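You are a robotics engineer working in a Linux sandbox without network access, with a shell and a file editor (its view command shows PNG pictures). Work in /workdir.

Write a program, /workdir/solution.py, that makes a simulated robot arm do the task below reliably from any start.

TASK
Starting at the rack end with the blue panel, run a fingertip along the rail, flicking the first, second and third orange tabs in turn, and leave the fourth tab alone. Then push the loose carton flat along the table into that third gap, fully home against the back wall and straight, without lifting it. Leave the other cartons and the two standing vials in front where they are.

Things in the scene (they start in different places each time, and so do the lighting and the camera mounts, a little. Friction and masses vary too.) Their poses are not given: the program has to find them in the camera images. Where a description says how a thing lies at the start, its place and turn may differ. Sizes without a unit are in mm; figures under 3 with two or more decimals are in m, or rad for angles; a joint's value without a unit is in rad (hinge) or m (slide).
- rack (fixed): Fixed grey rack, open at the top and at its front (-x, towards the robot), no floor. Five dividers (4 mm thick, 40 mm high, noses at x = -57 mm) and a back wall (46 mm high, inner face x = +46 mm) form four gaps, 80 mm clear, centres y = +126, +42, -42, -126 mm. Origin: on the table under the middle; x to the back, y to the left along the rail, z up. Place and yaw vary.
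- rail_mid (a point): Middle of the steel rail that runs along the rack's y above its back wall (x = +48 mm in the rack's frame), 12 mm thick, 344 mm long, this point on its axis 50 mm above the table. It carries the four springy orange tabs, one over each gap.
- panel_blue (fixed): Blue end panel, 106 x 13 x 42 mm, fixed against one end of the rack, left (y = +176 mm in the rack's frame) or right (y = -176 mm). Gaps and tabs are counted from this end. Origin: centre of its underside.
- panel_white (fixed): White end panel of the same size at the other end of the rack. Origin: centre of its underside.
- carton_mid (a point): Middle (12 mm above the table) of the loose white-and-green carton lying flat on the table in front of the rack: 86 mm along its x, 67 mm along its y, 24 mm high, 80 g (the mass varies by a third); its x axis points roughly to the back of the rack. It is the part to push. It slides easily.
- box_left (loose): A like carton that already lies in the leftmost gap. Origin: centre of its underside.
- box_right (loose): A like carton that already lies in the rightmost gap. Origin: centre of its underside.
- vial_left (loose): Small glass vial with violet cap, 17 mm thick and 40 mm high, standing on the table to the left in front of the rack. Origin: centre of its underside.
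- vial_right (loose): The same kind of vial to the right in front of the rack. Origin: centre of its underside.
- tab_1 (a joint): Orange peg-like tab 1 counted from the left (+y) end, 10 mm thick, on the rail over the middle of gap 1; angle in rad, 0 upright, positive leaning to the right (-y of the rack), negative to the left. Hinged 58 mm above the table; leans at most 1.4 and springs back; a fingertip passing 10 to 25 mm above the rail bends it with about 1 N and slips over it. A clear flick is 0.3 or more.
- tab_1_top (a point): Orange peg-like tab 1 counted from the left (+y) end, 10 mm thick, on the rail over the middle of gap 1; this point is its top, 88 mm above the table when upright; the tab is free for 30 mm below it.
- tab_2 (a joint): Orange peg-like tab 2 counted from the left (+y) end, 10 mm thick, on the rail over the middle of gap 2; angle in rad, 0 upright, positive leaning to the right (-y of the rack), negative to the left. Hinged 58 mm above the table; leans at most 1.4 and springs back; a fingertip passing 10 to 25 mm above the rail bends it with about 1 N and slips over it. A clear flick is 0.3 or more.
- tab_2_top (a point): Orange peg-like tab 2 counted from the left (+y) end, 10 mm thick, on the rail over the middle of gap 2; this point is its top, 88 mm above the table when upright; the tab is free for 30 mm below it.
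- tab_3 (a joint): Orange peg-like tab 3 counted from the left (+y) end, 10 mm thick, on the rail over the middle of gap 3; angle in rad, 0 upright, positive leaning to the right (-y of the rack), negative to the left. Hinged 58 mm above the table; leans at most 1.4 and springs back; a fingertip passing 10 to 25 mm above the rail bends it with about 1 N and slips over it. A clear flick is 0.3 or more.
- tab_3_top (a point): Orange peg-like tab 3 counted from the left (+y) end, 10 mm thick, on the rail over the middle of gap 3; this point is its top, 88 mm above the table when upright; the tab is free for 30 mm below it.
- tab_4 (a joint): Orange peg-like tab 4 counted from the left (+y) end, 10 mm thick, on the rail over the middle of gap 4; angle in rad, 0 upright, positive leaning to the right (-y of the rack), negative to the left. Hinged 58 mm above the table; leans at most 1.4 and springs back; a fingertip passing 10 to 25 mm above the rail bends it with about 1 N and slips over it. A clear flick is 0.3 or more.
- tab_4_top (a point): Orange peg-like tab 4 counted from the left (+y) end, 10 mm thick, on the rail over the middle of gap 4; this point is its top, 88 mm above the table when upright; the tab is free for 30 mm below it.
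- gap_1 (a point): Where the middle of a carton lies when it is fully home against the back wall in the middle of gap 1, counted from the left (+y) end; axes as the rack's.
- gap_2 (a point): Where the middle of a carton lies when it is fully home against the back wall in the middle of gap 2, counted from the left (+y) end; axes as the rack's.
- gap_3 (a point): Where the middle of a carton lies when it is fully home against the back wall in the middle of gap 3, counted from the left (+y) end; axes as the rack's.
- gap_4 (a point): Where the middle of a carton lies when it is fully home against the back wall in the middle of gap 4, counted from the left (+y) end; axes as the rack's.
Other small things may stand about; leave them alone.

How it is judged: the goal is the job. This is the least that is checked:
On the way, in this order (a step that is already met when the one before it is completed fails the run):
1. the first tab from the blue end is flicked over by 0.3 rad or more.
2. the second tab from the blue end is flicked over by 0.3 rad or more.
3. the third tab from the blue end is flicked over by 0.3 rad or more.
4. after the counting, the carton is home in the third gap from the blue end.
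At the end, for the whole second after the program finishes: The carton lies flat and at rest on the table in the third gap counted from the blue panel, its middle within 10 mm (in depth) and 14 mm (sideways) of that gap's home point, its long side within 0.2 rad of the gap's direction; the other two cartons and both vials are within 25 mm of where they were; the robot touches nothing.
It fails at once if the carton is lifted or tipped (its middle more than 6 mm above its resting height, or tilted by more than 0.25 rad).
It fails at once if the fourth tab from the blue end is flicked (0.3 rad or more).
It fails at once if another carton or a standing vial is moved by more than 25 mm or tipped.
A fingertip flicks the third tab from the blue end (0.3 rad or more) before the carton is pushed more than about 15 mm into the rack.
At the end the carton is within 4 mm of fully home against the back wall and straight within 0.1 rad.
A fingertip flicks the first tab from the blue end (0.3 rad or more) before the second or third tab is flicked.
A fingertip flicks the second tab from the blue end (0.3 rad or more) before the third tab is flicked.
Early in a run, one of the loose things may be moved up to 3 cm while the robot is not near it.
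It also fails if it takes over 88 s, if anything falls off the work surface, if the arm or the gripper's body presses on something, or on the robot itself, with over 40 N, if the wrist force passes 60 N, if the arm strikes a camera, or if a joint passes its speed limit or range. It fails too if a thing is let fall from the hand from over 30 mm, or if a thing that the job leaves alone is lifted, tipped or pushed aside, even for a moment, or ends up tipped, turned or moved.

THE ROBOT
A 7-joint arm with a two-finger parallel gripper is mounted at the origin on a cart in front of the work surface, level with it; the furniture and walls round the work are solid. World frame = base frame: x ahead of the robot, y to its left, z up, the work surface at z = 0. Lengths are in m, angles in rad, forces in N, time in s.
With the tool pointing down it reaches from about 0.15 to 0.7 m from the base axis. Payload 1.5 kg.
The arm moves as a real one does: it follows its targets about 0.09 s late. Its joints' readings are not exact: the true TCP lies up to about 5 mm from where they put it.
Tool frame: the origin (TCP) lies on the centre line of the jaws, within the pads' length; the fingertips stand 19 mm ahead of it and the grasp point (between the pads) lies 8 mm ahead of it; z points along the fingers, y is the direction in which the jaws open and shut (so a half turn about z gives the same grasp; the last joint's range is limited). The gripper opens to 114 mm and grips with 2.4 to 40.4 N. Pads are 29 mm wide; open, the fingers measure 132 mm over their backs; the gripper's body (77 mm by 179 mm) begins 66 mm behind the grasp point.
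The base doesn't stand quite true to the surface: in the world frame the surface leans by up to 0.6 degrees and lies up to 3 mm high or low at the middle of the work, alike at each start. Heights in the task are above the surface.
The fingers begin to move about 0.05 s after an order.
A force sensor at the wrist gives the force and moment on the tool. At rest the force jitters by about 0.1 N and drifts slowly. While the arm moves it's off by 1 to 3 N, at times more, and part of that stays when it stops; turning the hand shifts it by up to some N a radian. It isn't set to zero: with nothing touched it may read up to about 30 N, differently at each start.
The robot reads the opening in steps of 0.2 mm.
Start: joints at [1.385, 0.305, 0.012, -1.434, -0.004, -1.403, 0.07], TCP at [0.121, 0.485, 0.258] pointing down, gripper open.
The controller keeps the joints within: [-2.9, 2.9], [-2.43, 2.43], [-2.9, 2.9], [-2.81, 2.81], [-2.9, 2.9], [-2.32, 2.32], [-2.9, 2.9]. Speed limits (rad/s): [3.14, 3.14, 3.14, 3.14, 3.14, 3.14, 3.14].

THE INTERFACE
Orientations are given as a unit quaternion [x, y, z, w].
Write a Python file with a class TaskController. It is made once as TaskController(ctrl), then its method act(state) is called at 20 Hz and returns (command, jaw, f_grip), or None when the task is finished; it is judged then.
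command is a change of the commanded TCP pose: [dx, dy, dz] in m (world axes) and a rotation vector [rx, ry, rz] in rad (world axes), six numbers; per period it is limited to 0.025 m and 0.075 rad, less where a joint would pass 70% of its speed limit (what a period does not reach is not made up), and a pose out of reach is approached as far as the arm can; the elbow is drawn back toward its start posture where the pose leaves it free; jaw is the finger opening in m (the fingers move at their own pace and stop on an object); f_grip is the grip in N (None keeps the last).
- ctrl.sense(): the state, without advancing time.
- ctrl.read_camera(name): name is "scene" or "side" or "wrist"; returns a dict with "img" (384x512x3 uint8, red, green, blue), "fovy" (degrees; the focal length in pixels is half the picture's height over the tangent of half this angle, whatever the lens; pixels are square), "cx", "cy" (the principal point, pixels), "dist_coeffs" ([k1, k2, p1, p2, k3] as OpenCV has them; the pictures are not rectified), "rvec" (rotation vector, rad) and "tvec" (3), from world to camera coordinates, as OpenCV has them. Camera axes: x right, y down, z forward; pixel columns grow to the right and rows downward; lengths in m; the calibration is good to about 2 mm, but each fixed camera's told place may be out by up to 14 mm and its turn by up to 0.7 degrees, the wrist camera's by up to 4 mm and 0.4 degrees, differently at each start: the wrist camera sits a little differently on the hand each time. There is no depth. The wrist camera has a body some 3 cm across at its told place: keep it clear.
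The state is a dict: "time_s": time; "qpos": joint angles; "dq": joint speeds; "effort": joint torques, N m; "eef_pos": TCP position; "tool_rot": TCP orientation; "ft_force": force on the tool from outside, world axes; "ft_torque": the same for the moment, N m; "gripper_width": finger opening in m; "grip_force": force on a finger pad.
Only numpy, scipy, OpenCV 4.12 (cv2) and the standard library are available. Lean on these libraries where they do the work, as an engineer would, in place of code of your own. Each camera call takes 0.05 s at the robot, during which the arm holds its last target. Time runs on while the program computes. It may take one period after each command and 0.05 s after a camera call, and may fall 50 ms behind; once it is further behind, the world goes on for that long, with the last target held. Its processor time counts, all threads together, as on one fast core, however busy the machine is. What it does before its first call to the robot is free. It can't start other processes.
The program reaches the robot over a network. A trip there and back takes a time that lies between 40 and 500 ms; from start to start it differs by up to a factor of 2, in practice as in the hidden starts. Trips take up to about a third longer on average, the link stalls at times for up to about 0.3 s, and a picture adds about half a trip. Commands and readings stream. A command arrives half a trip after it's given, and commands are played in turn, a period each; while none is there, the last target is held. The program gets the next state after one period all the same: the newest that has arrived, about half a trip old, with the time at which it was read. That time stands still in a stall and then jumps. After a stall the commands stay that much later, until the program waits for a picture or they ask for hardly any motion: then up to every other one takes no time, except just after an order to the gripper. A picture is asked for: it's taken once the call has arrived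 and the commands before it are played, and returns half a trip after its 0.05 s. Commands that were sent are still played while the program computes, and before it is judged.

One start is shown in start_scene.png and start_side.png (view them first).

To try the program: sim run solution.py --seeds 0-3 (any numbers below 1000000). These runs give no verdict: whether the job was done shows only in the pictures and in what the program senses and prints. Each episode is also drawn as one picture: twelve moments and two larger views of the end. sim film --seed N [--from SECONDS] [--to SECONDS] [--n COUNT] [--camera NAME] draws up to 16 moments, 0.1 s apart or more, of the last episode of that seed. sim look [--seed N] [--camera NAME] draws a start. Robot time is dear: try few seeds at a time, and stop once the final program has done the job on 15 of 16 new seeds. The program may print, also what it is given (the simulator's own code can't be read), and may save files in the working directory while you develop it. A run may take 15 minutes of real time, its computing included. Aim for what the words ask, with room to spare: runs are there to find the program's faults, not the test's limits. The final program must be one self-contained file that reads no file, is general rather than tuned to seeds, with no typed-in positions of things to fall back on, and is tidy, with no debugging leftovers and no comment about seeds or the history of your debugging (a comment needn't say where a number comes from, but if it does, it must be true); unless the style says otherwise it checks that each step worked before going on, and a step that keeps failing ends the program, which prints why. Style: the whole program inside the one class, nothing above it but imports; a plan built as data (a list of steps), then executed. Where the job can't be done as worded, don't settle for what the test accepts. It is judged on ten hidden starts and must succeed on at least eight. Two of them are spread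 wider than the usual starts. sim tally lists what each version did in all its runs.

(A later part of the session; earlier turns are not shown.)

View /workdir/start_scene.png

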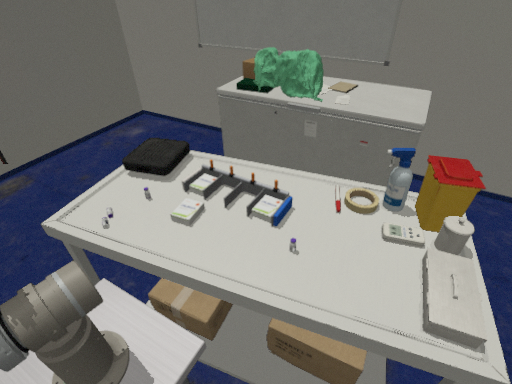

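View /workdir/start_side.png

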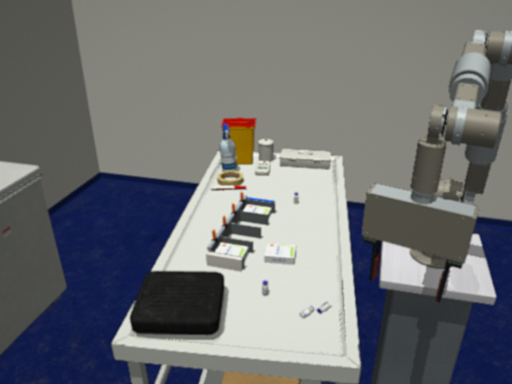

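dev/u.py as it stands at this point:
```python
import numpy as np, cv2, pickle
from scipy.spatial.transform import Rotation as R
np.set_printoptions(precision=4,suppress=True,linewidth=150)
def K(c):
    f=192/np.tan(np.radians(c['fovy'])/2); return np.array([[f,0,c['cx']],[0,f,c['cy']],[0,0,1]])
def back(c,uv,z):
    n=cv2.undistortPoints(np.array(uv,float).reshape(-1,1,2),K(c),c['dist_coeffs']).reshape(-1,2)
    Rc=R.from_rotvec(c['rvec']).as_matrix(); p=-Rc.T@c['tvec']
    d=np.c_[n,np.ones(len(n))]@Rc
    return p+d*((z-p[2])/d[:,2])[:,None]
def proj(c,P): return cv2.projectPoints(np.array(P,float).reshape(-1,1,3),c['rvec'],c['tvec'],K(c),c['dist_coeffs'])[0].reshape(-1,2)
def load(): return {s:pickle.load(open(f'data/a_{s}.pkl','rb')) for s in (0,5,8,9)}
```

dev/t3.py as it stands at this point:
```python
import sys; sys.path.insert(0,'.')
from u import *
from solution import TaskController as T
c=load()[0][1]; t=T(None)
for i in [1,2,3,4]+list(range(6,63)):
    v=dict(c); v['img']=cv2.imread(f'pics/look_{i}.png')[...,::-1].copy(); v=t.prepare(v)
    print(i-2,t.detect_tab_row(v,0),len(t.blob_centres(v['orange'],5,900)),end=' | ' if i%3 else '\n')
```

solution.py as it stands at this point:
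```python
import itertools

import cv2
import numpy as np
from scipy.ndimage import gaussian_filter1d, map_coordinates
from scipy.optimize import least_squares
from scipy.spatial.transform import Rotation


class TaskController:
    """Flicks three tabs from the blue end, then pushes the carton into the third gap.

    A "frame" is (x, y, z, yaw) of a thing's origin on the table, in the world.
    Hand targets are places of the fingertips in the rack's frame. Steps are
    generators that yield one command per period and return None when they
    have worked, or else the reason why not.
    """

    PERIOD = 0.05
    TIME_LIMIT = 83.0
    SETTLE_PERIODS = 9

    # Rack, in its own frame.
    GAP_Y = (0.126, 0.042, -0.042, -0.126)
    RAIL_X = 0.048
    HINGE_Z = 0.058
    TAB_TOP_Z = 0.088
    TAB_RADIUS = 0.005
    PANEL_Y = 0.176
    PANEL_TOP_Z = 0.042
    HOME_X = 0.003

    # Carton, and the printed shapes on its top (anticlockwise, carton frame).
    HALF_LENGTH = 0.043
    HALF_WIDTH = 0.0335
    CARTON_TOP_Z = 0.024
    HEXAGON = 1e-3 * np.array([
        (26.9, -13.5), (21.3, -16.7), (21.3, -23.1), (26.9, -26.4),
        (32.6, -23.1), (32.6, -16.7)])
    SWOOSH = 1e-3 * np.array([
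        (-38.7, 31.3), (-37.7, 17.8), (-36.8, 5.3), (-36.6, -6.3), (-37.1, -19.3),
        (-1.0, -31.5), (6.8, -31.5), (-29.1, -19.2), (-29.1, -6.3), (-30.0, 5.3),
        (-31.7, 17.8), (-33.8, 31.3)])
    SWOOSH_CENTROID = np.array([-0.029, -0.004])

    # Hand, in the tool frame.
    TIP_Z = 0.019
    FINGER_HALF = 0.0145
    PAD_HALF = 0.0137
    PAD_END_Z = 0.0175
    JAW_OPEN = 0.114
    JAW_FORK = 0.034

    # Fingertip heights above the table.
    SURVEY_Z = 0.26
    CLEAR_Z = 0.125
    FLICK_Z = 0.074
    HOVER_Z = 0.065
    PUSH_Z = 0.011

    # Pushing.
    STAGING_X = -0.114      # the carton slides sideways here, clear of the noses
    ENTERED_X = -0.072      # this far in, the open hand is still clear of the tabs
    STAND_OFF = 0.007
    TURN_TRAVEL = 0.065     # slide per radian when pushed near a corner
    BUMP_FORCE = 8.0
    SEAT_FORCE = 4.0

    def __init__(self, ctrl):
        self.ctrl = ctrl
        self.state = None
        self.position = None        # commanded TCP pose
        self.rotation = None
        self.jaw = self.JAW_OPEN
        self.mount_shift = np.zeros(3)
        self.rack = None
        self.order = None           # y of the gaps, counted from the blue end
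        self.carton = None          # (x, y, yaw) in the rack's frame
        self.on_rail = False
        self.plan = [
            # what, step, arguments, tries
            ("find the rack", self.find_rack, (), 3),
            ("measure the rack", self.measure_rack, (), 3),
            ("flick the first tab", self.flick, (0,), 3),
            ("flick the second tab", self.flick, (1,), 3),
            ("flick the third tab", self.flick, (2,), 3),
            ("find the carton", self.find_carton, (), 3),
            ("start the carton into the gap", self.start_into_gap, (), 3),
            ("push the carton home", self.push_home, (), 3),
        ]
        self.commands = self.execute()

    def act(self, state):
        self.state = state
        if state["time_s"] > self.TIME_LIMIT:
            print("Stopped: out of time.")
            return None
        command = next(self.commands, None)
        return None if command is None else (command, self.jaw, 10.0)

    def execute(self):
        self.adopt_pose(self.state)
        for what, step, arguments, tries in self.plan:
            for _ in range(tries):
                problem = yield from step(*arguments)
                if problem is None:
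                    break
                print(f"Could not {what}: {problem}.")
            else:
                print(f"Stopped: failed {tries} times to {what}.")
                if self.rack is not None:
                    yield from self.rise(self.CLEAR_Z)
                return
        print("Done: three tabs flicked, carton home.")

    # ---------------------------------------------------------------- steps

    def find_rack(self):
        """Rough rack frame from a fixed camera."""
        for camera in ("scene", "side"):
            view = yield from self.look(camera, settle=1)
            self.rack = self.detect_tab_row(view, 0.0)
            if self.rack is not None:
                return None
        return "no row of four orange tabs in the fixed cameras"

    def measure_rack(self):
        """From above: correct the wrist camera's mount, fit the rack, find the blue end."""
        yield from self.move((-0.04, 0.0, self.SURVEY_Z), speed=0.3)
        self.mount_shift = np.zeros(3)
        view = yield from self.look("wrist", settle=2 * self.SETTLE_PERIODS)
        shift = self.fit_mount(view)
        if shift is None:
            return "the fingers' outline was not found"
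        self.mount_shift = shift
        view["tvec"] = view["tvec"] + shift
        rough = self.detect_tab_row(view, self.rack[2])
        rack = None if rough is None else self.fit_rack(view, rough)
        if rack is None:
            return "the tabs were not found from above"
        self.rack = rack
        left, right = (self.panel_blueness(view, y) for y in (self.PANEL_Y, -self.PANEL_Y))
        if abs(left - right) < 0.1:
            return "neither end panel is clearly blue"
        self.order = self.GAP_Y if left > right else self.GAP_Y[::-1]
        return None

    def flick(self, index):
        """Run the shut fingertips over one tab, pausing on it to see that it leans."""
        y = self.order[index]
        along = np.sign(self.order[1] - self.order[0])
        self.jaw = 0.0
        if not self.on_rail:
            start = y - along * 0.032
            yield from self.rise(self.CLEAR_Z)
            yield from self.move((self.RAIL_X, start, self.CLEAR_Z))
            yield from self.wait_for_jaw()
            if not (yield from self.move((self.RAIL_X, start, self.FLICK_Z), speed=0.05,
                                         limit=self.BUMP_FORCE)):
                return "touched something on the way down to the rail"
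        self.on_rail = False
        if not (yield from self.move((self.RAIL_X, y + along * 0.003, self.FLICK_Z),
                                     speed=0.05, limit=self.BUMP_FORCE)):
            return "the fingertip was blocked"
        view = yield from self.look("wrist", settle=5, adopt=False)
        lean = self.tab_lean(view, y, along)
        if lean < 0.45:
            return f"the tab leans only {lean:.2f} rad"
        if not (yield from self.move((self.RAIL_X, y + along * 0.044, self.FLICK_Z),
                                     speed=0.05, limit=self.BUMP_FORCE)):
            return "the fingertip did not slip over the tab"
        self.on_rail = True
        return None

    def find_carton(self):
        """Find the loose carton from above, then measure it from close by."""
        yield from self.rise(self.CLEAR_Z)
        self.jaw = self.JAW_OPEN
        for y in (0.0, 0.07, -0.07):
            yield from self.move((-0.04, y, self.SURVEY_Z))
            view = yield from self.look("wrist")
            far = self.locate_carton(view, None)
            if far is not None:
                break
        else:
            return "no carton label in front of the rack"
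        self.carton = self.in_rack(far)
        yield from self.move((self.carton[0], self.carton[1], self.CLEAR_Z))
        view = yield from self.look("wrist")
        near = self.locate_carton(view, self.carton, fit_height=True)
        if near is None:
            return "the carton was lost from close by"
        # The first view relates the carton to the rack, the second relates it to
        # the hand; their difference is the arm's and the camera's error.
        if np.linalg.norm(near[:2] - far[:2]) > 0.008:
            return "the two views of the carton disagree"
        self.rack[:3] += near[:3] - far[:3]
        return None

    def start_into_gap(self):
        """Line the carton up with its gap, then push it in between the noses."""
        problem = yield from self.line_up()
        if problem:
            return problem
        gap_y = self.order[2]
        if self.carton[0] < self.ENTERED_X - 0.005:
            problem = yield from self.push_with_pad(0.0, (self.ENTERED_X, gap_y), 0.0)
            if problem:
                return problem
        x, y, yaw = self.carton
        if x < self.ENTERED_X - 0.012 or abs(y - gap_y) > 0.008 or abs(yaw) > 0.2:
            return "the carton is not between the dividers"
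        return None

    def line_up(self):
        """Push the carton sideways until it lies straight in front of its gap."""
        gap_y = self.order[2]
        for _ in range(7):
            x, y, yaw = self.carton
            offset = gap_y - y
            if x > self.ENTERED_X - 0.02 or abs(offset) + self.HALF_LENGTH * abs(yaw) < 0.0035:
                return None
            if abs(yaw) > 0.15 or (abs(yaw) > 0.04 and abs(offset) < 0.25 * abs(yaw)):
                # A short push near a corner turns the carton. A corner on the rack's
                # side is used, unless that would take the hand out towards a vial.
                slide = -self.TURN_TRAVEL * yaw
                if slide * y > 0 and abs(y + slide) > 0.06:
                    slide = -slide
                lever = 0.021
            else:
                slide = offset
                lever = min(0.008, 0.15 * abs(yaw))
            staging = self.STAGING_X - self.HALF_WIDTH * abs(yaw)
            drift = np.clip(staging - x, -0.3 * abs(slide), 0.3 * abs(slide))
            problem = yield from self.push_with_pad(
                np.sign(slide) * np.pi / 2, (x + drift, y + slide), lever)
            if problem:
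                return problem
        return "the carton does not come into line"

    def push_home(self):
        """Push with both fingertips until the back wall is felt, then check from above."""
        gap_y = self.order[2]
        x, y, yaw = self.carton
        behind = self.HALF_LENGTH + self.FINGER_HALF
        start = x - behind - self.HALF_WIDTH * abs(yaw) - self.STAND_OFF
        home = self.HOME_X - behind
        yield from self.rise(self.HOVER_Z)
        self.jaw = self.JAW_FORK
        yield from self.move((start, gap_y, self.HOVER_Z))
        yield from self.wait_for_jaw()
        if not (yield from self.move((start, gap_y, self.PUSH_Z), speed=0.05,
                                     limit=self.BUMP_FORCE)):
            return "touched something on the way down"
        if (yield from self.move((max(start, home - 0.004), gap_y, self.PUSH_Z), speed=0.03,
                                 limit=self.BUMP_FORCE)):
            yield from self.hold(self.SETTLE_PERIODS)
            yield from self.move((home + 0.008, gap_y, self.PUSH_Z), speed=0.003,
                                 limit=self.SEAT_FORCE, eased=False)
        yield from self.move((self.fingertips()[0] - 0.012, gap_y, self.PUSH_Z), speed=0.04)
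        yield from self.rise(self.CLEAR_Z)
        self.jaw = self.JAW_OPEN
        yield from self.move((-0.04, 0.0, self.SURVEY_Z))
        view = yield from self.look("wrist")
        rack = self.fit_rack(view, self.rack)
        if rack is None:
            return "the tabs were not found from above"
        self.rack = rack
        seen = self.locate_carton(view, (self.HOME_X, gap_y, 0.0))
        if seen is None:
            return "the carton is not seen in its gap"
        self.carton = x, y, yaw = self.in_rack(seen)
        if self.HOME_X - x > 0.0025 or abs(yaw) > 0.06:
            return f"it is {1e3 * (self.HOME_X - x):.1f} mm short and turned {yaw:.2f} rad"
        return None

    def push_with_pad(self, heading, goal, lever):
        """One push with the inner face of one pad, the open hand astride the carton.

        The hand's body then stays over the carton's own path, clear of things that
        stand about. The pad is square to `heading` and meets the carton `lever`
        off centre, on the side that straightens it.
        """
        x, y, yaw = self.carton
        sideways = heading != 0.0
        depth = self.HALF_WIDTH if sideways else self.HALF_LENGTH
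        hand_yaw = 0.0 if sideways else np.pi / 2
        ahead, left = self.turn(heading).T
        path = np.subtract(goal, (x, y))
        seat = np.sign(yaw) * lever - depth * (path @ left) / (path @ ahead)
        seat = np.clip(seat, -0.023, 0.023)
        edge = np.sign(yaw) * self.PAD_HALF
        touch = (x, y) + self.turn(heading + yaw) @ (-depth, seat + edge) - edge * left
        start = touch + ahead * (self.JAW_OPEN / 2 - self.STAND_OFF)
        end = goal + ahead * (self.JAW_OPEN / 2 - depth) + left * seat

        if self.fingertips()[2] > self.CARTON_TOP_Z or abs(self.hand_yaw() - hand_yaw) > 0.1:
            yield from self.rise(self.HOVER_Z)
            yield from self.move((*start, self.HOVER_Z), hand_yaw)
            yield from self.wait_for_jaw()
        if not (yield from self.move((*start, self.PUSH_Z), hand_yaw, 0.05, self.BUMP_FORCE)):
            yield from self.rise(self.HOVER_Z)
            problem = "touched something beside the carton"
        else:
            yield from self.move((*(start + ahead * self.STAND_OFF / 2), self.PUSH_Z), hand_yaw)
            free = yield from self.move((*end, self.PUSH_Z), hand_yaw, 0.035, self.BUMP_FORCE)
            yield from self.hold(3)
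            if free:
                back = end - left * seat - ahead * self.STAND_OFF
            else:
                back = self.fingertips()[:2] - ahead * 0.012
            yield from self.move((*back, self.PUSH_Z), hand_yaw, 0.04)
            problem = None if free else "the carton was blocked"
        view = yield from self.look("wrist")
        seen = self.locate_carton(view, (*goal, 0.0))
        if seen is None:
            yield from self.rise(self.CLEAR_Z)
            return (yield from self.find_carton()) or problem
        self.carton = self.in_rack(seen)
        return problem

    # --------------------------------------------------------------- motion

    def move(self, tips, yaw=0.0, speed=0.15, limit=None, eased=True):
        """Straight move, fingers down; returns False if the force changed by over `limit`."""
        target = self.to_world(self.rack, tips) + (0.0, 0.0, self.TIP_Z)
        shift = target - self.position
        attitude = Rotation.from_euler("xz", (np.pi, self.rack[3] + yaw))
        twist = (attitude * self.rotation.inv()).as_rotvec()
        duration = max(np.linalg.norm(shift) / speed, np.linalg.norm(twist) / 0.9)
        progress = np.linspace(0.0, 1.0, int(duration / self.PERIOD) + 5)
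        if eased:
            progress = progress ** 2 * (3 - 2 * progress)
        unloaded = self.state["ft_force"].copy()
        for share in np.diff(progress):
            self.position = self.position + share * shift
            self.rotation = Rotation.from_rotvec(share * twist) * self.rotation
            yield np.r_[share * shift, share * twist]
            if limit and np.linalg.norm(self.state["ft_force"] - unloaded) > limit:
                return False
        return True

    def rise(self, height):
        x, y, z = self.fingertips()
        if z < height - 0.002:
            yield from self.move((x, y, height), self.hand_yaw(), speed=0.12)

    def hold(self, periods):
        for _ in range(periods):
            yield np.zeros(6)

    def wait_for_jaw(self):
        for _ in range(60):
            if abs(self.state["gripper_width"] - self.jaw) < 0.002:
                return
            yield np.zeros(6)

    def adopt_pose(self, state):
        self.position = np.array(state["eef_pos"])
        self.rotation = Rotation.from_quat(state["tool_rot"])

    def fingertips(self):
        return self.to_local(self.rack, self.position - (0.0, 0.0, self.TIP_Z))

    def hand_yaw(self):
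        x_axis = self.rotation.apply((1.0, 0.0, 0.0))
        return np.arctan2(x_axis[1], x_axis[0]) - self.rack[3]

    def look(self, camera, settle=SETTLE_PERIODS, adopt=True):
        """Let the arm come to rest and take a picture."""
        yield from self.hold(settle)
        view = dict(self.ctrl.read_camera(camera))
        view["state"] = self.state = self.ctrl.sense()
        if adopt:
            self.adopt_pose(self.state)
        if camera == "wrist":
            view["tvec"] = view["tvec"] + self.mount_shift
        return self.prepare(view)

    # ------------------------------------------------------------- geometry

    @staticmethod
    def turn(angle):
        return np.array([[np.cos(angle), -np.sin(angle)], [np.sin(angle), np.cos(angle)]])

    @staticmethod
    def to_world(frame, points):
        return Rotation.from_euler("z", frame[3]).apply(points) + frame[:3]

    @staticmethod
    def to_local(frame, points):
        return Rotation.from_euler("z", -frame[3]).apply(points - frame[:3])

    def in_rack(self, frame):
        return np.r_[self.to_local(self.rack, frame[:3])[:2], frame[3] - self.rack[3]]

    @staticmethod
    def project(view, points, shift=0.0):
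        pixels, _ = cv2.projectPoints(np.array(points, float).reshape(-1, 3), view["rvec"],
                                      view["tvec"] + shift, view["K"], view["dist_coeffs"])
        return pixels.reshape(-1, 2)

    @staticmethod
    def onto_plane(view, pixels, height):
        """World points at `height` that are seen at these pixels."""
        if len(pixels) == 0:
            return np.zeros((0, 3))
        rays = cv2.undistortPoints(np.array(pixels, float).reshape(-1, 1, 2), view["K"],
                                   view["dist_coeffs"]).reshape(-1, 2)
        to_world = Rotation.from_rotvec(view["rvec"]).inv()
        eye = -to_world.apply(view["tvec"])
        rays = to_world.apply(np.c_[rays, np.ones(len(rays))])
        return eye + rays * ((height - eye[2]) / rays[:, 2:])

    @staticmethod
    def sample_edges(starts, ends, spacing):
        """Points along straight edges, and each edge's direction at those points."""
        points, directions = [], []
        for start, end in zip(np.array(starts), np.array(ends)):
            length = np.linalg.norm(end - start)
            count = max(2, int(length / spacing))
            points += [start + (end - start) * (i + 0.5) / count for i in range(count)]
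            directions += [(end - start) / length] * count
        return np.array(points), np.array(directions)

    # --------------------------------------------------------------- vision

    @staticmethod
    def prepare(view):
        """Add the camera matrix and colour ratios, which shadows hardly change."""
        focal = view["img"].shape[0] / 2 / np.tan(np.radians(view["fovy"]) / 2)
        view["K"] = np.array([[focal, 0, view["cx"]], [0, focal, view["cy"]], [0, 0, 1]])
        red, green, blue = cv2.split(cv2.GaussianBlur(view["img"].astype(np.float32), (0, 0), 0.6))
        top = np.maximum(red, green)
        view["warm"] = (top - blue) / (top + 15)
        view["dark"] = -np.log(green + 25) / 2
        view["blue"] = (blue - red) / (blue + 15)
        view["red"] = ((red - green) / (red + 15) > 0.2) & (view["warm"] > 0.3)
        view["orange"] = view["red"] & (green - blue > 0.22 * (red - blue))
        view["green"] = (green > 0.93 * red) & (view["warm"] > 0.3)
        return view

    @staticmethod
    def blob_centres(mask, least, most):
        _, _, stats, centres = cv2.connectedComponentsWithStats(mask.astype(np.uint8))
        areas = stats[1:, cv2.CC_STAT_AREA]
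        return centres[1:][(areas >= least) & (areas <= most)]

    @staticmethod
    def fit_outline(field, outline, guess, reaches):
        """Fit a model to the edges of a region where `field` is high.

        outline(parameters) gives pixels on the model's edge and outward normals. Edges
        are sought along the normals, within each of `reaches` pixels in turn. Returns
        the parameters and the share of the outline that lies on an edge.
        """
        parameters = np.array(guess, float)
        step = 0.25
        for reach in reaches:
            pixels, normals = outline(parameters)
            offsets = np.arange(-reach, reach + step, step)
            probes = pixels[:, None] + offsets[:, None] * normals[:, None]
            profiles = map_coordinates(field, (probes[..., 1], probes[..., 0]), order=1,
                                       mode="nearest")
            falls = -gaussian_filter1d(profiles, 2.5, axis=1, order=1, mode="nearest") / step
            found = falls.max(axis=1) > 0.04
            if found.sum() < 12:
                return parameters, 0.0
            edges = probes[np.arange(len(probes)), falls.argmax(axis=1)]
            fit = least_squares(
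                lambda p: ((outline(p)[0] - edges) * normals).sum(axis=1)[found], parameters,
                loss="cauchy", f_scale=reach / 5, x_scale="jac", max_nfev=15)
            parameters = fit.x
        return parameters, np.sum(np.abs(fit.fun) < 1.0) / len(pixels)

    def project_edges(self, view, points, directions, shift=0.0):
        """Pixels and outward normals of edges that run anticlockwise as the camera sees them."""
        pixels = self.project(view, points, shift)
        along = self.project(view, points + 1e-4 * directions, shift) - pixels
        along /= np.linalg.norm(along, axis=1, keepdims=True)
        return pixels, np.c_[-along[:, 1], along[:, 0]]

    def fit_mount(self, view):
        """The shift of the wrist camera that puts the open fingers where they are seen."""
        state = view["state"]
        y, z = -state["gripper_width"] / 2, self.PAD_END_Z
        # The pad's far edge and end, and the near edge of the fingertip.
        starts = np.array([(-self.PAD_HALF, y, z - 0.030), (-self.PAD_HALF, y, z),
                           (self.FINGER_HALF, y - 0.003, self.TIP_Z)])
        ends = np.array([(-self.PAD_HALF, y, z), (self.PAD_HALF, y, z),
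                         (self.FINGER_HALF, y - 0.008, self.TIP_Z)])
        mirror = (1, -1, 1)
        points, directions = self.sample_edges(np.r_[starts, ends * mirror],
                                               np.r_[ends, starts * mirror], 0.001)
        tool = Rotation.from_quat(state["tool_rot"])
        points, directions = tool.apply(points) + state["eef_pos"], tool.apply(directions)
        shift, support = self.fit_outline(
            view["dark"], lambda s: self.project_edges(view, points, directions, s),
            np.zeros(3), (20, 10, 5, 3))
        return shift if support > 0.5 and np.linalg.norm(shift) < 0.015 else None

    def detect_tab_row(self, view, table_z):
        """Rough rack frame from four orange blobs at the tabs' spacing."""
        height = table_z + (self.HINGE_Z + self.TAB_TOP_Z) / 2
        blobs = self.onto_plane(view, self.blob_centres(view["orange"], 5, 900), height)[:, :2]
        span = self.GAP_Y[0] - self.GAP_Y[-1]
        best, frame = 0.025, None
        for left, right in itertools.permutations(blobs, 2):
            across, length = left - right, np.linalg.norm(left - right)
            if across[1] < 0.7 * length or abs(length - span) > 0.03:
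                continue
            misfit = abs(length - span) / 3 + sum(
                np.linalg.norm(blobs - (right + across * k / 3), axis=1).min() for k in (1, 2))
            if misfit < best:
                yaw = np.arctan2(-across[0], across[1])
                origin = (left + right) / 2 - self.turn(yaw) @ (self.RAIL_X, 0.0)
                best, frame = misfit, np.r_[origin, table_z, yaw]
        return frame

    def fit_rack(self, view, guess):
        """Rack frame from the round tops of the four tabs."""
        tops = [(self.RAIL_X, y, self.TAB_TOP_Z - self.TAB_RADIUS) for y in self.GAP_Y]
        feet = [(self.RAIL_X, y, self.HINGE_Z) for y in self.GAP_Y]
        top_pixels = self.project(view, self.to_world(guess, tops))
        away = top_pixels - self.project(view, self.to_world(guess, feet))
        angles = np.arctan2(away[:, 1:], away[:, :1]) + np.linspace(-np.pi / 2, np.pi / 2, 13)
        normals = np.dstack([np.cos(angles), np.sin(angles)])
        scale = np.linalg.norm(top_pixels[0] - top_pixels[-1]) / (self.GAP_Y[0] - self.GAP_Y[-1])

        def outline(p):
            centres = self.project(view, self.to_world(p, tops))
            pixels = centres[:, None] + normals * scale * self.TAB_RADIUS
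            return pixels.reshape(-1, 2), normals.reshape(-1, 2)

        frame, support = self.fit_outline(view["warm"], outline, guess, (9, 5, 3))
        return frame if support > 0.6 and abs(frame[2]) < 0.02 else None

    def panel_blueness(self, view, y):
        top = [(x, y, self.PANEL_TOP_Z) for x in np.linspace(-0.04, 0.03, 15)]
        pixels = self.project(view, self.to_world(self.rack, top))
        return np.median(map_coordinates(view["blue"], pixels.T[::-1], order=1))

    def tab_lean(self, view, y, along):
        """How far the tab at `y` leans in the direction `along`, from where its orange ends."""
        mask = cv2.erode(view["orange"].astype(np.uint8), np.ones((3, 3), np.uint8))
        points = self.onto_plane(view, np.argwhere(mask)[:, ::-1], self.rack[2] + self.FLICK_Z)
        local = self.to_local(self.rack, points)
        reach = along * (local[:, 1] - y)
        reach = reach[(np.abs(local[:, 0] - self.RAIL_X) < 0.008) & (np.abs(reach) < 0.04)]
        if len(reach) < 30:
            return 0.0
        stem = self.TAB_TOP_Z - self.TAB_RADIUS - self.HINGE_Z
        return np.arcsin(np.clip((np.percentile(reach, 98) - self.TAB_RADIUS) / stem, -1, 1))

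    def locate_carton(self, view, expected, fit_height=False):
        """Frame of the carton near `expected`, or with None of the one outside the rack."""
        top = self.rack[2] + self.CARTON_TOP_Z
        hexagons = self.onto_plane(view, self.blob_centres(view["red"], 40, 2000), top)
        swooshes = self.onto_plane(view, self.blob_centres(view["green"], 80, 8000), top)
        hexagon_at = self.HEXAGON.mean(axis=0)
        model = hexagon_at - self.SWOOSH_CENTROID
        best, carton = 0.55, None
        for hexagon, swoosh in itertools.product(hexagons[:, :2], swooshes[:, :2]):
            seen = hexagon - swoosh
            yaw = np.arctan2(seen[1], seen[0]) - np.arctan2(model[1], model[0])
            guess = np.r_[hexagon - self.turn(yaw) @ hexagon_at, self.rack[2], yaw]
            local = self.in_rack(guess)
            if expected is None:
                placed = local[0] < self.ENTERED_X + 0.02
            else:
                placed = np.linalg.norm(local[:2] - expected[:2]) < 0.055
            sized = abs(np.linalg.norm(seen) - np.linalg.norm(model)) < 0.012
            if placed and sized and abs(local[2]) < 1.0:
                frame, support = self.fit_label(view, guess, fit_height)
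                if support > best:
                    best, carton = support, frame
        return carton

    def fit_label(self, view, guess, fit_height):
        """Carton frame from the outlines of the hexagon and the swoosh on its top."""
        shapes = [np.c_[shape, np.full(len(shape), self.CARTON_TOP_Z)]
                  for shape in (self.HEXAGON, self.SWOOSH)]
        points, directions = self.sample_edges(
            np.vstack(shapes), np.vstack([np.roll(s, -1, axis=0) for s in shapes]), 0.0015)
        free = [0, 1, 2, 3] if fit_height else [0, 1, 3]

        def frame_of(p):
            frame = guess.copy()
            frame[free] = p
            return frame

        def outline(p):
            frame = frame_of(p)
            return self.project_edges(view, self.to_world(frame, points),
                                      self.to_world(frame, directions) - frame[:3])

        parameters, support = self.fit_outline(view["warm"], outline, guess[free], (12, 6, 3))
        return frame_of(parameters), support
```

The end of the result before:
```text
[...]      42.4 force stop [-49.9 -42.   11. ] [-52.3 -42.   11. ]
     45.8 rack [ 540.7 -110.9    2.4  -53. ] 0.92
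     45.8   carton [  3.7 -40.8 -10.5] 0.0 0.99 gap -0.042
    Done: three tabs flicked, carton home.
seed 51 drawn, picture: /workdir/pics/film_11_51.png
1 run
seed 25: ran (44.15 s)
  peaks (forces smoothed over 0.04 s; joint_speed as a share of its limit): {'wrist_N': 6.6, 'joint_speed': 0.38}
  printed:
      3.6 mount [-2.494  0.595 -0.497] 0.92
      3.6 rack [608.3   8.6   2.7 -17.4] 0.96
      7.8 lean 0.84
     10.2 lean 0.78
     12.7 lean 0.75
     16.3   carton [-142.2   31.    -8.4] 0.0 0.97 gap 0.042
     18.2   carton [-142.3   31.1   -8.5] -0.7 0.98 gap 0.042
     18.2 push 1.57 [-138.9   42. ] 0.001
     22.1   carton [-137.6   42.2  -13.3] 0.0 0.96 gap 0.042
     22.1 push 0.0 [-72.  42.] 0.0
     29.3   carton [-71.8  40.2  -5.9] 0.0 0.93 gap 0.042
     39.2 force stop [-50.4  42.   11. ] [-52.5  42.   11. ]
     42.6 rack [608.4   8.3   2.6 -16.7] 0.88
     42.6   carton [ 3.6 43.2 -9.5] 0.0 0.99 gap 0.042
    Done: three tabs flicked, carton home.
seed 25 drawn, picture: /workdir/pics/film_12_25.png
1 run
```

```bash
cd /workdir; cat > dev/ba.py <<'E'
import sys,pickle,cv2,numpy as np
rows=[]
for s in sys.argv[1:]:
    V=pickle.load(open(f'data/s_{s}.pkl','rb')); a,b=V[0]['img'],V[-1]['img']
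    cr=lambda im:cv2.resize(im[135:290,95:345,::-1],None,fx=2,fy=2,interpolation=cv2.INTER_CUBIC)
    w=lambda v:cv2.resize(v['img'][...,::-1],(413,310),interpolation=cv2.INTER_AREA)
    r=np.hstack([cr(a),cr(b),w(V[1]),w(V[-2])]); cv2.putText(r,s,(5,300),0,.8,(0,0,255),2); rows.append(r)
cv2.imwrite('m.png',np.vstack(rows))
E
python3 dev/ba.py 27 43 51 25
cat > dev/t4.py <<'E'
import sys; sys.path.insert(0,'.')
from u import *
from solution import TaskController as T
c=load()[0][1]; t=T(None);o=[]
for i in (14,50,45):
    v=dict(c); v['img']=cv2.imread(f'pics/look_{i}.png')[...,::-1].copy(); v=t.prepare(v)
    print(t.onto_plane(v,t.blob_centres(v['orange'],5,900),.073)[:8])
    o.append(np.hstack([v['img'][135:220,170:340,::-1],np.dstack([v['orange'],v['red'],v['warm']>.3])[135:220,170:340].astype(np.uint8)*255]))
cv2.imwrite('m2.png',cv2.resize(np.vstack(o),None,fx=4,fy=4,interpolation=0))
E
python3 dev/t4.py
```

View /workdir/m.png

View /workdir/m2.png

```text
[[ 0.6393  0.1211  0.073 ]
 [ 0.6301  0.0353  0.073 ]
 [ 0.8429 -0.581   0.073 ]
 [ 0.6255 -0.0479  0.073 ]
 [ 0.7884 -0.5471  0.073 ]]
[[ 1.9697  0.805   0.073 ]
 [ 1.7951  0.7203  0.073 ]
 [ 1.6378  0.6073  0.073 ]
 [ 0.7747 -0.5526  0.073 ]
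 [ 0.6017  0.082   0.073 ]
 [ 0.5932 -0.0125  0.073 ]
 [ 0.594  -0.0993  0.073 ]
 [ 0.7474 -0.5906  0.073 ]]
[[ 0.5684  0.0195  0.073 ]
 [ 0.7763 -0.5953  0.073 ]
 [ 0.5703 -0.0652  0.073 ]
 [ 0.5713 -0.149   0.073 ]
 [ 0.5703 -0.233   0.073 ]
 [ 0.7384 -0.5355  0.073 ]]
```

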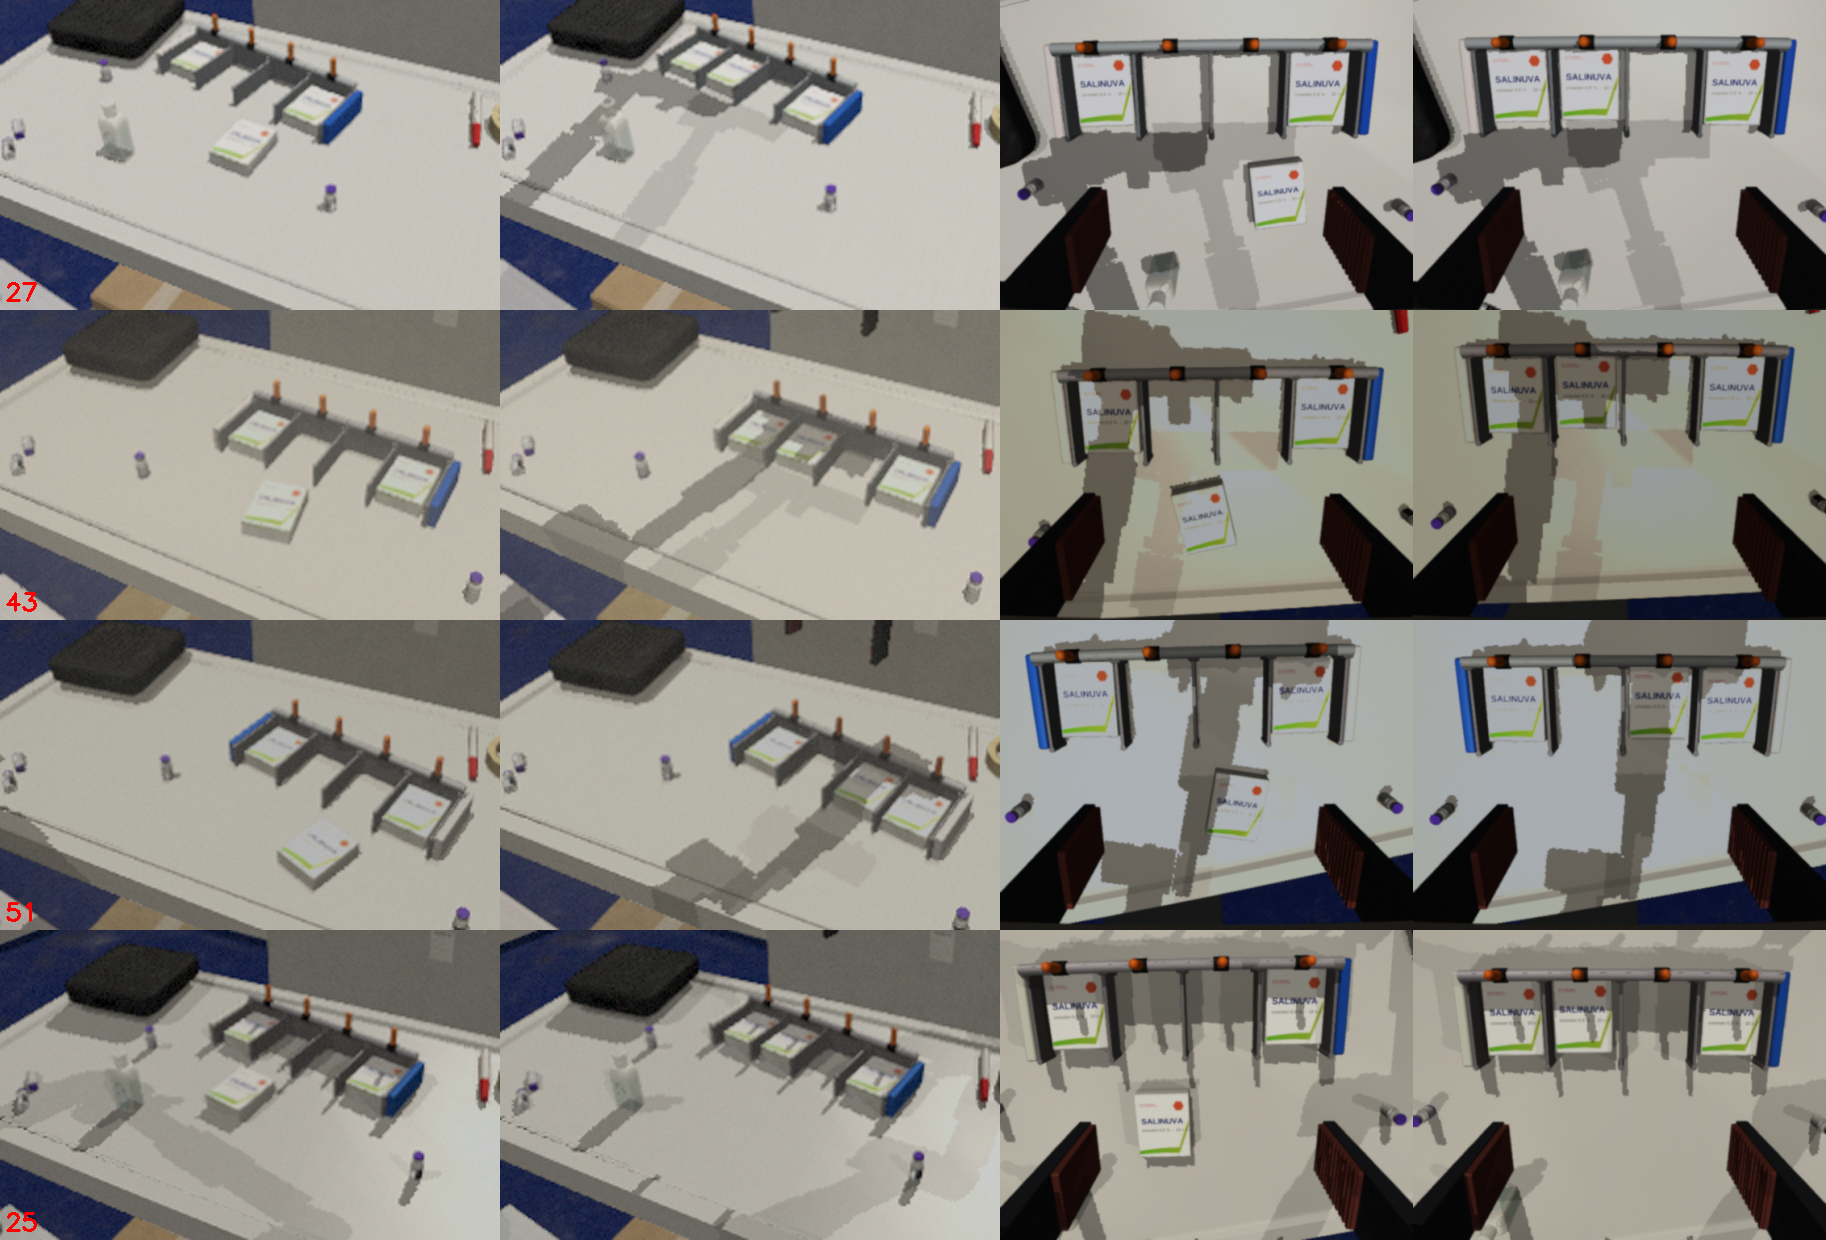

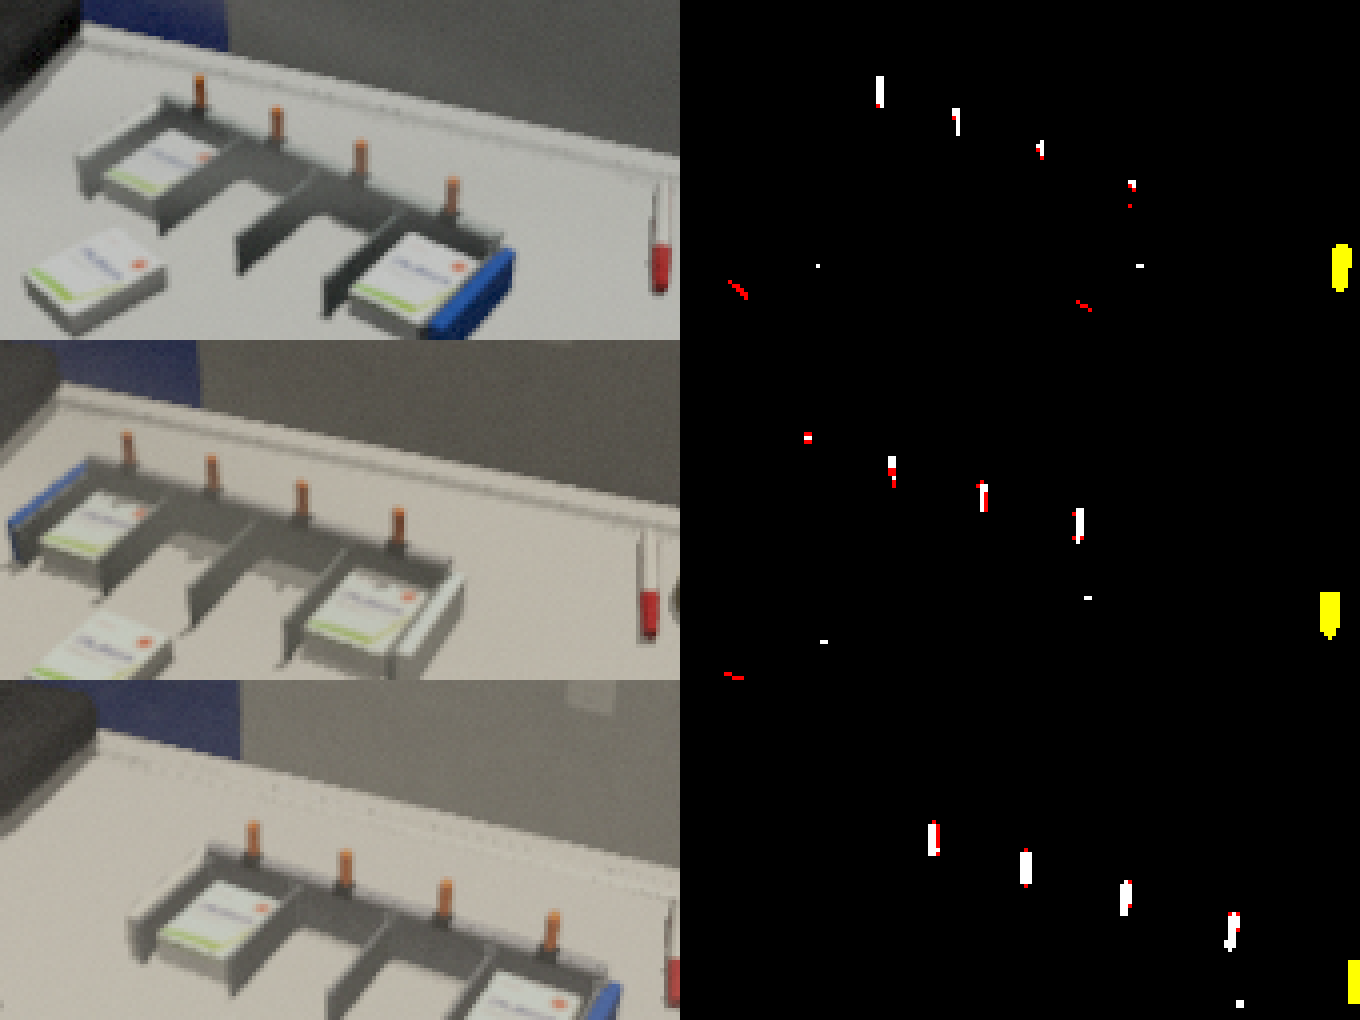

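```bash
cd /workdir; python3 - <<'E'
import numpy as np
from solution import TaskController as T
s=open('solution.py').read()
f=lambda P:(P*1e3@T.turn(-.01).T+(.6,0)).round(1)
def fmt(P,n):
    it=[f'({x}, {y})' for x,y in P]; return ',\n'.join('        '+', '.join(it[i:i+n]) for i in range(0,len(it),n))
a=s.index('    HEXAGON ='); b=s.index('    SWOOSH_CENTROID')
s=s[:a]+f'    HEXAGON = 1e-3 * np.array([\n{fmt(f(T.HEXAGON),3)}])\n    SWOOSH = 1e-3 * np.array([\n{fmt(f(T.SWOOSH),4)}])\n'+s[b:]
def rep(a,b):
    global s
    assert s.count(a)==1,a
    s=s.replace(a,b)
rep('''    SEAT_FORCE = 4.0
''','''    SEAT_FORCE = 4.0

    # Colour ratios that count as "coloured"; the weaker ones serve under glare.
    COLOUR_LEVELS = (0.2, 0.13, 0.08)
''')
a=s.index('        red, green, blue = cv2.split'); b=s.index('    @staticmethod\n    def blob_centres')
s=s[:a]+'''        image = cv2.GaussianBlur(view["img"].astype(np.float32), (0, 0), 0.6)
        grey = np.median(image[::4, ::4], axis=(0, 1)) + 1
        red, green, blue = cv2.split(image * (grey.mean() / grey))
        top = np.maximum(red, green)
        view["warm"] = (top - blue) / (top + 15)
        view["dark"] = -np.log(green + 25) / 2
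        view["blue"] = (blue - red) / (blue + 15)
        view["red"] = np.minimum((red - green) / (red + 15), view["warm"] / 1.2)
        view["orange"] = view["red"] * (green - blue > 0.2 * (red - blue))
        view["green"] = view["warm"] / 1.5 * (green > 0.93 * red)
        return view

'''+s[b:]
a=s.index('    @staticmethod\n    def blob_centres'); b=s.index('    @staticmethod\n    def fit_outline')
s=s[:a]+'''    def find_blobs(self, view, colour, level, area, height):
        """World (x, y) of the blobs of a colour, taken to lie at `height`."""
        mask = (view[colour] > level).astype(np.uint8)
        _, _, stats, centres = cv2.connectedComponentsWithStats(mask)
        areas = stats[1:, cv2.CC_STAT_AREA]
        sized = (areas >= area[0]) & (areas <= area[1])
        return self.onto_plane(view, centres[1:][sized], height)[:, :2]

'''+s[b:]
a=s.index('        blobs = self.onto_plane(view, self.blob_centres(view["orange"]'); b=s.index('    def fit_rack')
s=s[:a]+'''        span = self.GAP_Y[0] - self.GAP_Y[-1]
        best, frame = 0.025, None
        for level in self.COLOUR_LEVELS:
            blobs = self.find_blobs(view, "orange", level, (5, 900), height)
            for i, j in KDTree(blobs).query_pairs(span + 0.03):
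                right, left = sorted(blobs[[i, j]], key=lambda blob: blob[1])
                across, length = left - right, np.linalg.norm(left - right)
                if across[1] < 0.7 * length or length < span - 0.03:
                    continue
                misfit = abs(length - span) / 3 + sum(
                    np.linalg.norm(blobs - (right + across * k / 3), axis=1).min() for k in (1, 2))
                if misfit < best:
                    yaw = np.arctan2(-across[0], across[1])
                    origin = (left + right) / 2 - self.turn(yaw) @ (self.RAIL_X, 0.0)
                    best, frame = misfit, np.r_[origin, table_z, yaw]
            if frame is not None:
                break
        return frame

'''+s[b:]
rep('from scipy.spatial.transform','from scipy.spatial import KDTree\nfrom scipy.spatial.transform')
rep('''cv2.erode(view["orange"].astype(np.uint8), np.ones((3, 3), np.uint8))''','''cv2.erode((view["orange"] > self.COLOUR_LEVELS[1]).astype(np.uint8), None)''')
a=s.index('        hexagons = self.onto_plane'); b=s.index('    def fit_label')
s=s[:a]+'''        hexagon_at = self.HEXAGON.mean(axis=0)
        model = hexagon_at - self.SWOOSH_CENTROID
        best, carton = 0.6, None
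        for level in self.COLOUR_LEVELS:
            for hexagon, swoosh in itertools.product(
                    self.find_blobs(view, "red", level, (40, 2000), top),
                    self.find_blobs(view, "green", level, (80, 8000), top)):
                seen = hexagon - swoosh
                if abs(np.linalg.norm(seen) - np.linalg.norm(model)) > 0.012:
                    continue
                yaw = np.arctan2(seen[1], seen[0]) - np.arctan2(model[1], model[0])
                guess = np.r_[hexagon - self.turn(yaw) @ hexagon_at, self.rack[2], yaw]
                local = self.in_rack(guess)
                if expected is None:
                    placed = local[0] < self.ENTERED_X + 0.02
                else:
                    placed = np.linalg.norm(local[:2] - expected[:2]) < 0.055
                if placed and abs(local[2]) < 1.0:
                    frame, support = self.fit_label(view, guess, fit_height)
                    if support > best:
                        best, carton = support, frame
            if best > 0.8:
                break
        return carton

'''+s[b:]
rep('''            yield from self.wait_for_jaw()
            if not (yield from self.move((self.RAIL_X, start, self.FLICK_Z)''','''            yield from self.wait_for_jaw()
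            yield from self.look("wrist")   # waits for the arm and takes over its real pose
            if not (yield from self.move((self.RAIL_X, start, self.FLICK_Z)''')
rep("if abs(left - right) < 0.1:","if abs(left - right) < 0.08:")
open('solution.py','w').write(s)
E
sed -i "s/,len(t.blob_centres(v\['orange'\],5,900))//" dev/t3.py; python3 dev/t3.py | grep -c None
cat > dev/t5.py <<'E'
import sys,time; sys.path.insert(0,'.')
from u import *
from solution import TaskController as T
rng=np.random.default_rng(0)
mods={'plain':lambda x:x,'veil':lambda x:.6*x+80,'veil2':lambda x:.45*x+120,'dim':lambda x:.45*x,'warm':lambda x:x*[1.1,.95,.75],'cold':lambda x:x*[.8,.95,1.15],'bright':lambda x:x*1.5}
for s in (8,9,27,43,51,25):
    V=pickle.load(open(f'data/s_{s}.pkl','rb'))
    for n,m in mods.items():
        t=T(None); P=lambda v:t.prepare(dict(v,img=np.clip(m(v['img'].astype(float))+rng.normal(0,2,v['img'].shape),0,255).astype(np.uint8)))
        t0=time.time(); sc=t.detect_tab_row(P(V[0]),0); v=P(V[1]); sh=t.fit_mount(v)
        if sh is None: print(s,n,'MOUNT FAIL'); continue
        v['tvec']=v['tvec']+sh; r=t.detect_tab_row(v,0); t.rack=None if r is None else t.fit_rack(v,r)
        if t.rack is None: print(s,n,'RACK FAIL',r); continue
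        b=t.panel_blueness(v,.176)-t.panel_blueness(v,-.176); o=t.GAP_Y if b>0 else t.GAP_Y[::-1]
        le=[t.tab_lean(P(V[2+i]),o[i],-np.sign(b)) for i in range(3)]
        cs=[t.locate_carton(P(w),None) for w in V[5:] if w['fovy']<60][:-1]+[t.locate_carton(P([w for w in V if w['fovy']<60][-1]),(0,o[2],0))]
        cs=np.array([np.full(4,np.nan) if c is None else c for c in cs])
        if n=='plain': ref=(sh,t.rack,cs)
        print(s,n.ljust(6),sc is not None,(1e3*(sh-ref[0])).round(1),(1e3*(t.rack-ref[1])).round(1),round(b,2),np.round(le,2),(1e3*abs(cs-ref[2]).max(0)).round(1),round(time.time()-t0,1))
E
python3 dev/t5.py
```

```text
0
8 plain  True [0. 0. 0.] [0. 0. 0. 0.] 0.68 [0.83 0.85 0.87] [0. 0. 0. 0.] 0.3
8 veil   True [-0.   0.2  0.6] [ 0.3  0.   0.2 -0.1] 0.34 [0.8  0.82 0.82] [0.2 0.2 0.2 1.7] 0.3
8 veil2  True [0.1 0.5 0.8] [ 0.7  0.2  0.2 -0.5] 0.23 [0.78 0.81 0.8 ] [nan nan nan nan] 0.4
8 dim    True [0.  0.1 0.2] [0.1 0.  0.2 0.3] 0.61 [0.82 0.84 0.85] [0.1 0.1 0.2 1.5] 0.3
8 warm   True [ 0. -0.  0.] [-0.  -0.   0.   0.4] 0.68 [0.83 0.85 0.85] [0. 0. 0. 1.] 0.3
8 cold   True [ 0. -0. -0.] [-0.   0.   0.1 -0. ] 0.67 [0.83 0.85 0.86] [0.  0.  0.1 0.7] 0.3
8 bright True [ 0.  -0.  -0.1] [-0.1 -0.  -0.1  0.4] 0.76 [0.85 0.85 0.87] [0.1 0.1 0.1 1.8] 0.4
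9 plain  True [0. 0. 0.] [0. 0. 0. 0.] 0.56 [0.75 0.8  0.82] [0. 0. 0. 0.] 0.3
9 veil   True [0.  0.2 0.4] [ 0.3  0.  -0.  -0.2] 0.29 [0.73 0.78 0.79] [0.1 0.1 0.  1.3] 0.3
9 veil2  True [0.  0.2 0.5] [ 0.4 -0.  -0.2  0.1] 0.2 [0.72 0.76 0.78] [nan nan nan nan] 0.3
9 dim    True [0.  0.1 0.2] [ 0.2  0.  -0.1  0.3] 0.5 [0.74 0.78 0.81] [0.1 0.  0.1 2. ] 0.3
9 warm   True [0. 0. 0.] [ 0.  -0.   0.1  0.3] 0.56 [0.75 0.8  0.81] [0.1 0.  0.1 0.7] 0.4
9 cold   True [-0. -0.  0.] [ 0.  -0.   0.1  0. ] 0.56 [0.75 0.79 0.81] [0.1 0.  0.1 1.4] 0.4
9 bright True [-0.  -0.  -0.1] [-0.  -0.   0.   0.1] 0.58 [0.75 0.8  0.82] [0. 0. 0. 1.] 0.3
27 plain  True [0. 0. 0.] [0. 0. 0. 0.] -0.81 [0.91 0.85 0.82] [0. 0. 0. 0.] 0.3
27 veil   True [0.  0.2 0.5] [ 0.3 -0.   0.   0.1] -0.46 [0.89 0.82 0.79] [0.1 0.  0.  1.3] 0.3
27 veil2  True [0.  0.3 0.7] [ 0.5 -0.   0.   0.5] -0.32 [0.79 0.75 0.75] [nan nan nan nan] 0.3
27 dim    True [0.  0.1 0.3] [ 0.1 -0.   0.1 -0.1] -0.74 [0.89 0.85 0.81] [0.1 0.1 0.1 0.9] 0.3
27 warm   True [0. 0. 0.] [0.  0.  0.1 0.3] -0.81 [0.91 0.85 0.81] [0.1 0.1 0.1 0.5] 0.3
27 cold   True [0. 0. 0.] [-0.   0.   0.1  0.1] -0.81 [0.91 0.85 0.81] [0.1 0.1 0.1 0.8] 0.3
27 bright True [ 0.  -0.  -0.1] [-0.   0.   0.1  0. ] -0.79 [0.91 0.85 0.82] [0.1 0.1 0.1 1.2] 0.3
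43 plain  True [0. 0. 0.] [0. 0. 0. 0.] -0.69 [0.88 0.82 0.77] [0. 0. 0. 0.] 0.3
43 veil   True [-0.   0.2  0.5] [ 0.3 -0.1 -0.1  0.1] -0.38 [0.86 0.8  0.76] [0.1 0.1 0.1 0.9] 0.3
43 veil2 MOUNT FAIL
43 dim    True [-0.   0.1  0.2] [ 0.1  0.  -0.  -0.2] -0.63 [0.88 0.82 0.77] [0.  0.1 0.  1.1] 0.3
43 warm   True [-0.  0. -0.] [0.  0.  0.  0.1] -0.69 [0.88 0.82 0.77] [0.  0.  0.  0.9] 0.4
43 cold   True [-0. -0.  0.] [-0.  0.  0. -0.] -0.69 [0.88 0.82 0.77] [0.  0.  0.  0.5] 0.3
43 bright True [ 0.  -0.1 -0.1] [-0.1 -0.   0.   0. ] -0.72 [0.88 0.82 0.77] [0.  0.  0.  1.1] 0.3
51 plain  True [0. 0. 0.] [0. 0. 0. 0.] 0.69 [0.81 0.81 0.85] [0. 0. 0. 0.] 0.3
51 veil   True [0.  0.2 0.6] [ 0.3  0.1 -0.1  0.5] 0.39 [0.8  0.82 0.85] [ 0.2  0.2  0.1 10.4] 0.3
51 veil2  True [0.  0.2 0.7] [0.4 0.  0.1 0.5] 0.28 [0.79 0.79 0.82] [0.1 0.  0.1 1.3] 0.3
51 dim    True [0.  0.1 0.3] [ 0.2  0.  -0.1  0.6] 0.63 [0.81 0.81 0.85] [0.1 0.1 0.1 0.8] 0.3
51 warm   True [ 0. -0.  0.] [ 0.  -0.   0.1  0.1] 0.69 [0.81 0.81 0.84] [0.1 0.1 0.1 0.9] 0.3
51 cold   True [ 0. -0.  0.] [ 0.   0.  -0.   0.4] 0.69 [0.81 0.82 0.85] [0.  0.  0.  1.2] 0.3
51 bright True [ 0.  -0.  -0.1] [-0.   0.  -0.1  0.1] 0.73 [0.81 0.82 0.85] [0.1 0.  0.1 1.3] 0.3
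25 plain  True [0. 0. 0.] [0. 0. 0. 0.] -0.79 [0.84 0.8  0.76] [0. 0. 0. 0.] 0.3
25 veil   True [0.  0.1 0.6] [ 0.2  0.1  0.  -0.3] -0.42 [0.81 0.77 0.74] [0.1 0.  0.  0.8] 0.3
25 veil2  True [-0.   0.1  0.7] [ 0.3  0.1 -0.1 -0.7] -0.29 [0.8  0.75 0.73] [0.1 0.1 0.1 2. ] 0.3
25 dim    True [0.  0.1 0.2] [ 0.1  0.   0.1 -0.1] -0.71 [0.83 0.78 0.76] [0.1 0.1 0.1 1.1] 0.3
25 warm   True [0. 0. 0.] [ 0.  -0.  -0.1  0. ] -0.78 [0.84 0.8  0.76] [0.  0.  0.1 1. ] 0.3
25 cold   True [ 0.  -0.   0.1] [ 0.  0. -0. -0.] -0.78 [0.84 0.8  0.76] [0.  0.  0.  1.4] 0.3
25 bright True [-0.  -0.  -0.1] [-0.   0.  -0.1 -0. ] -0.77 [0.84 0.8  0.76] [0.1 0.1 0.1 0.8] 0.3
```

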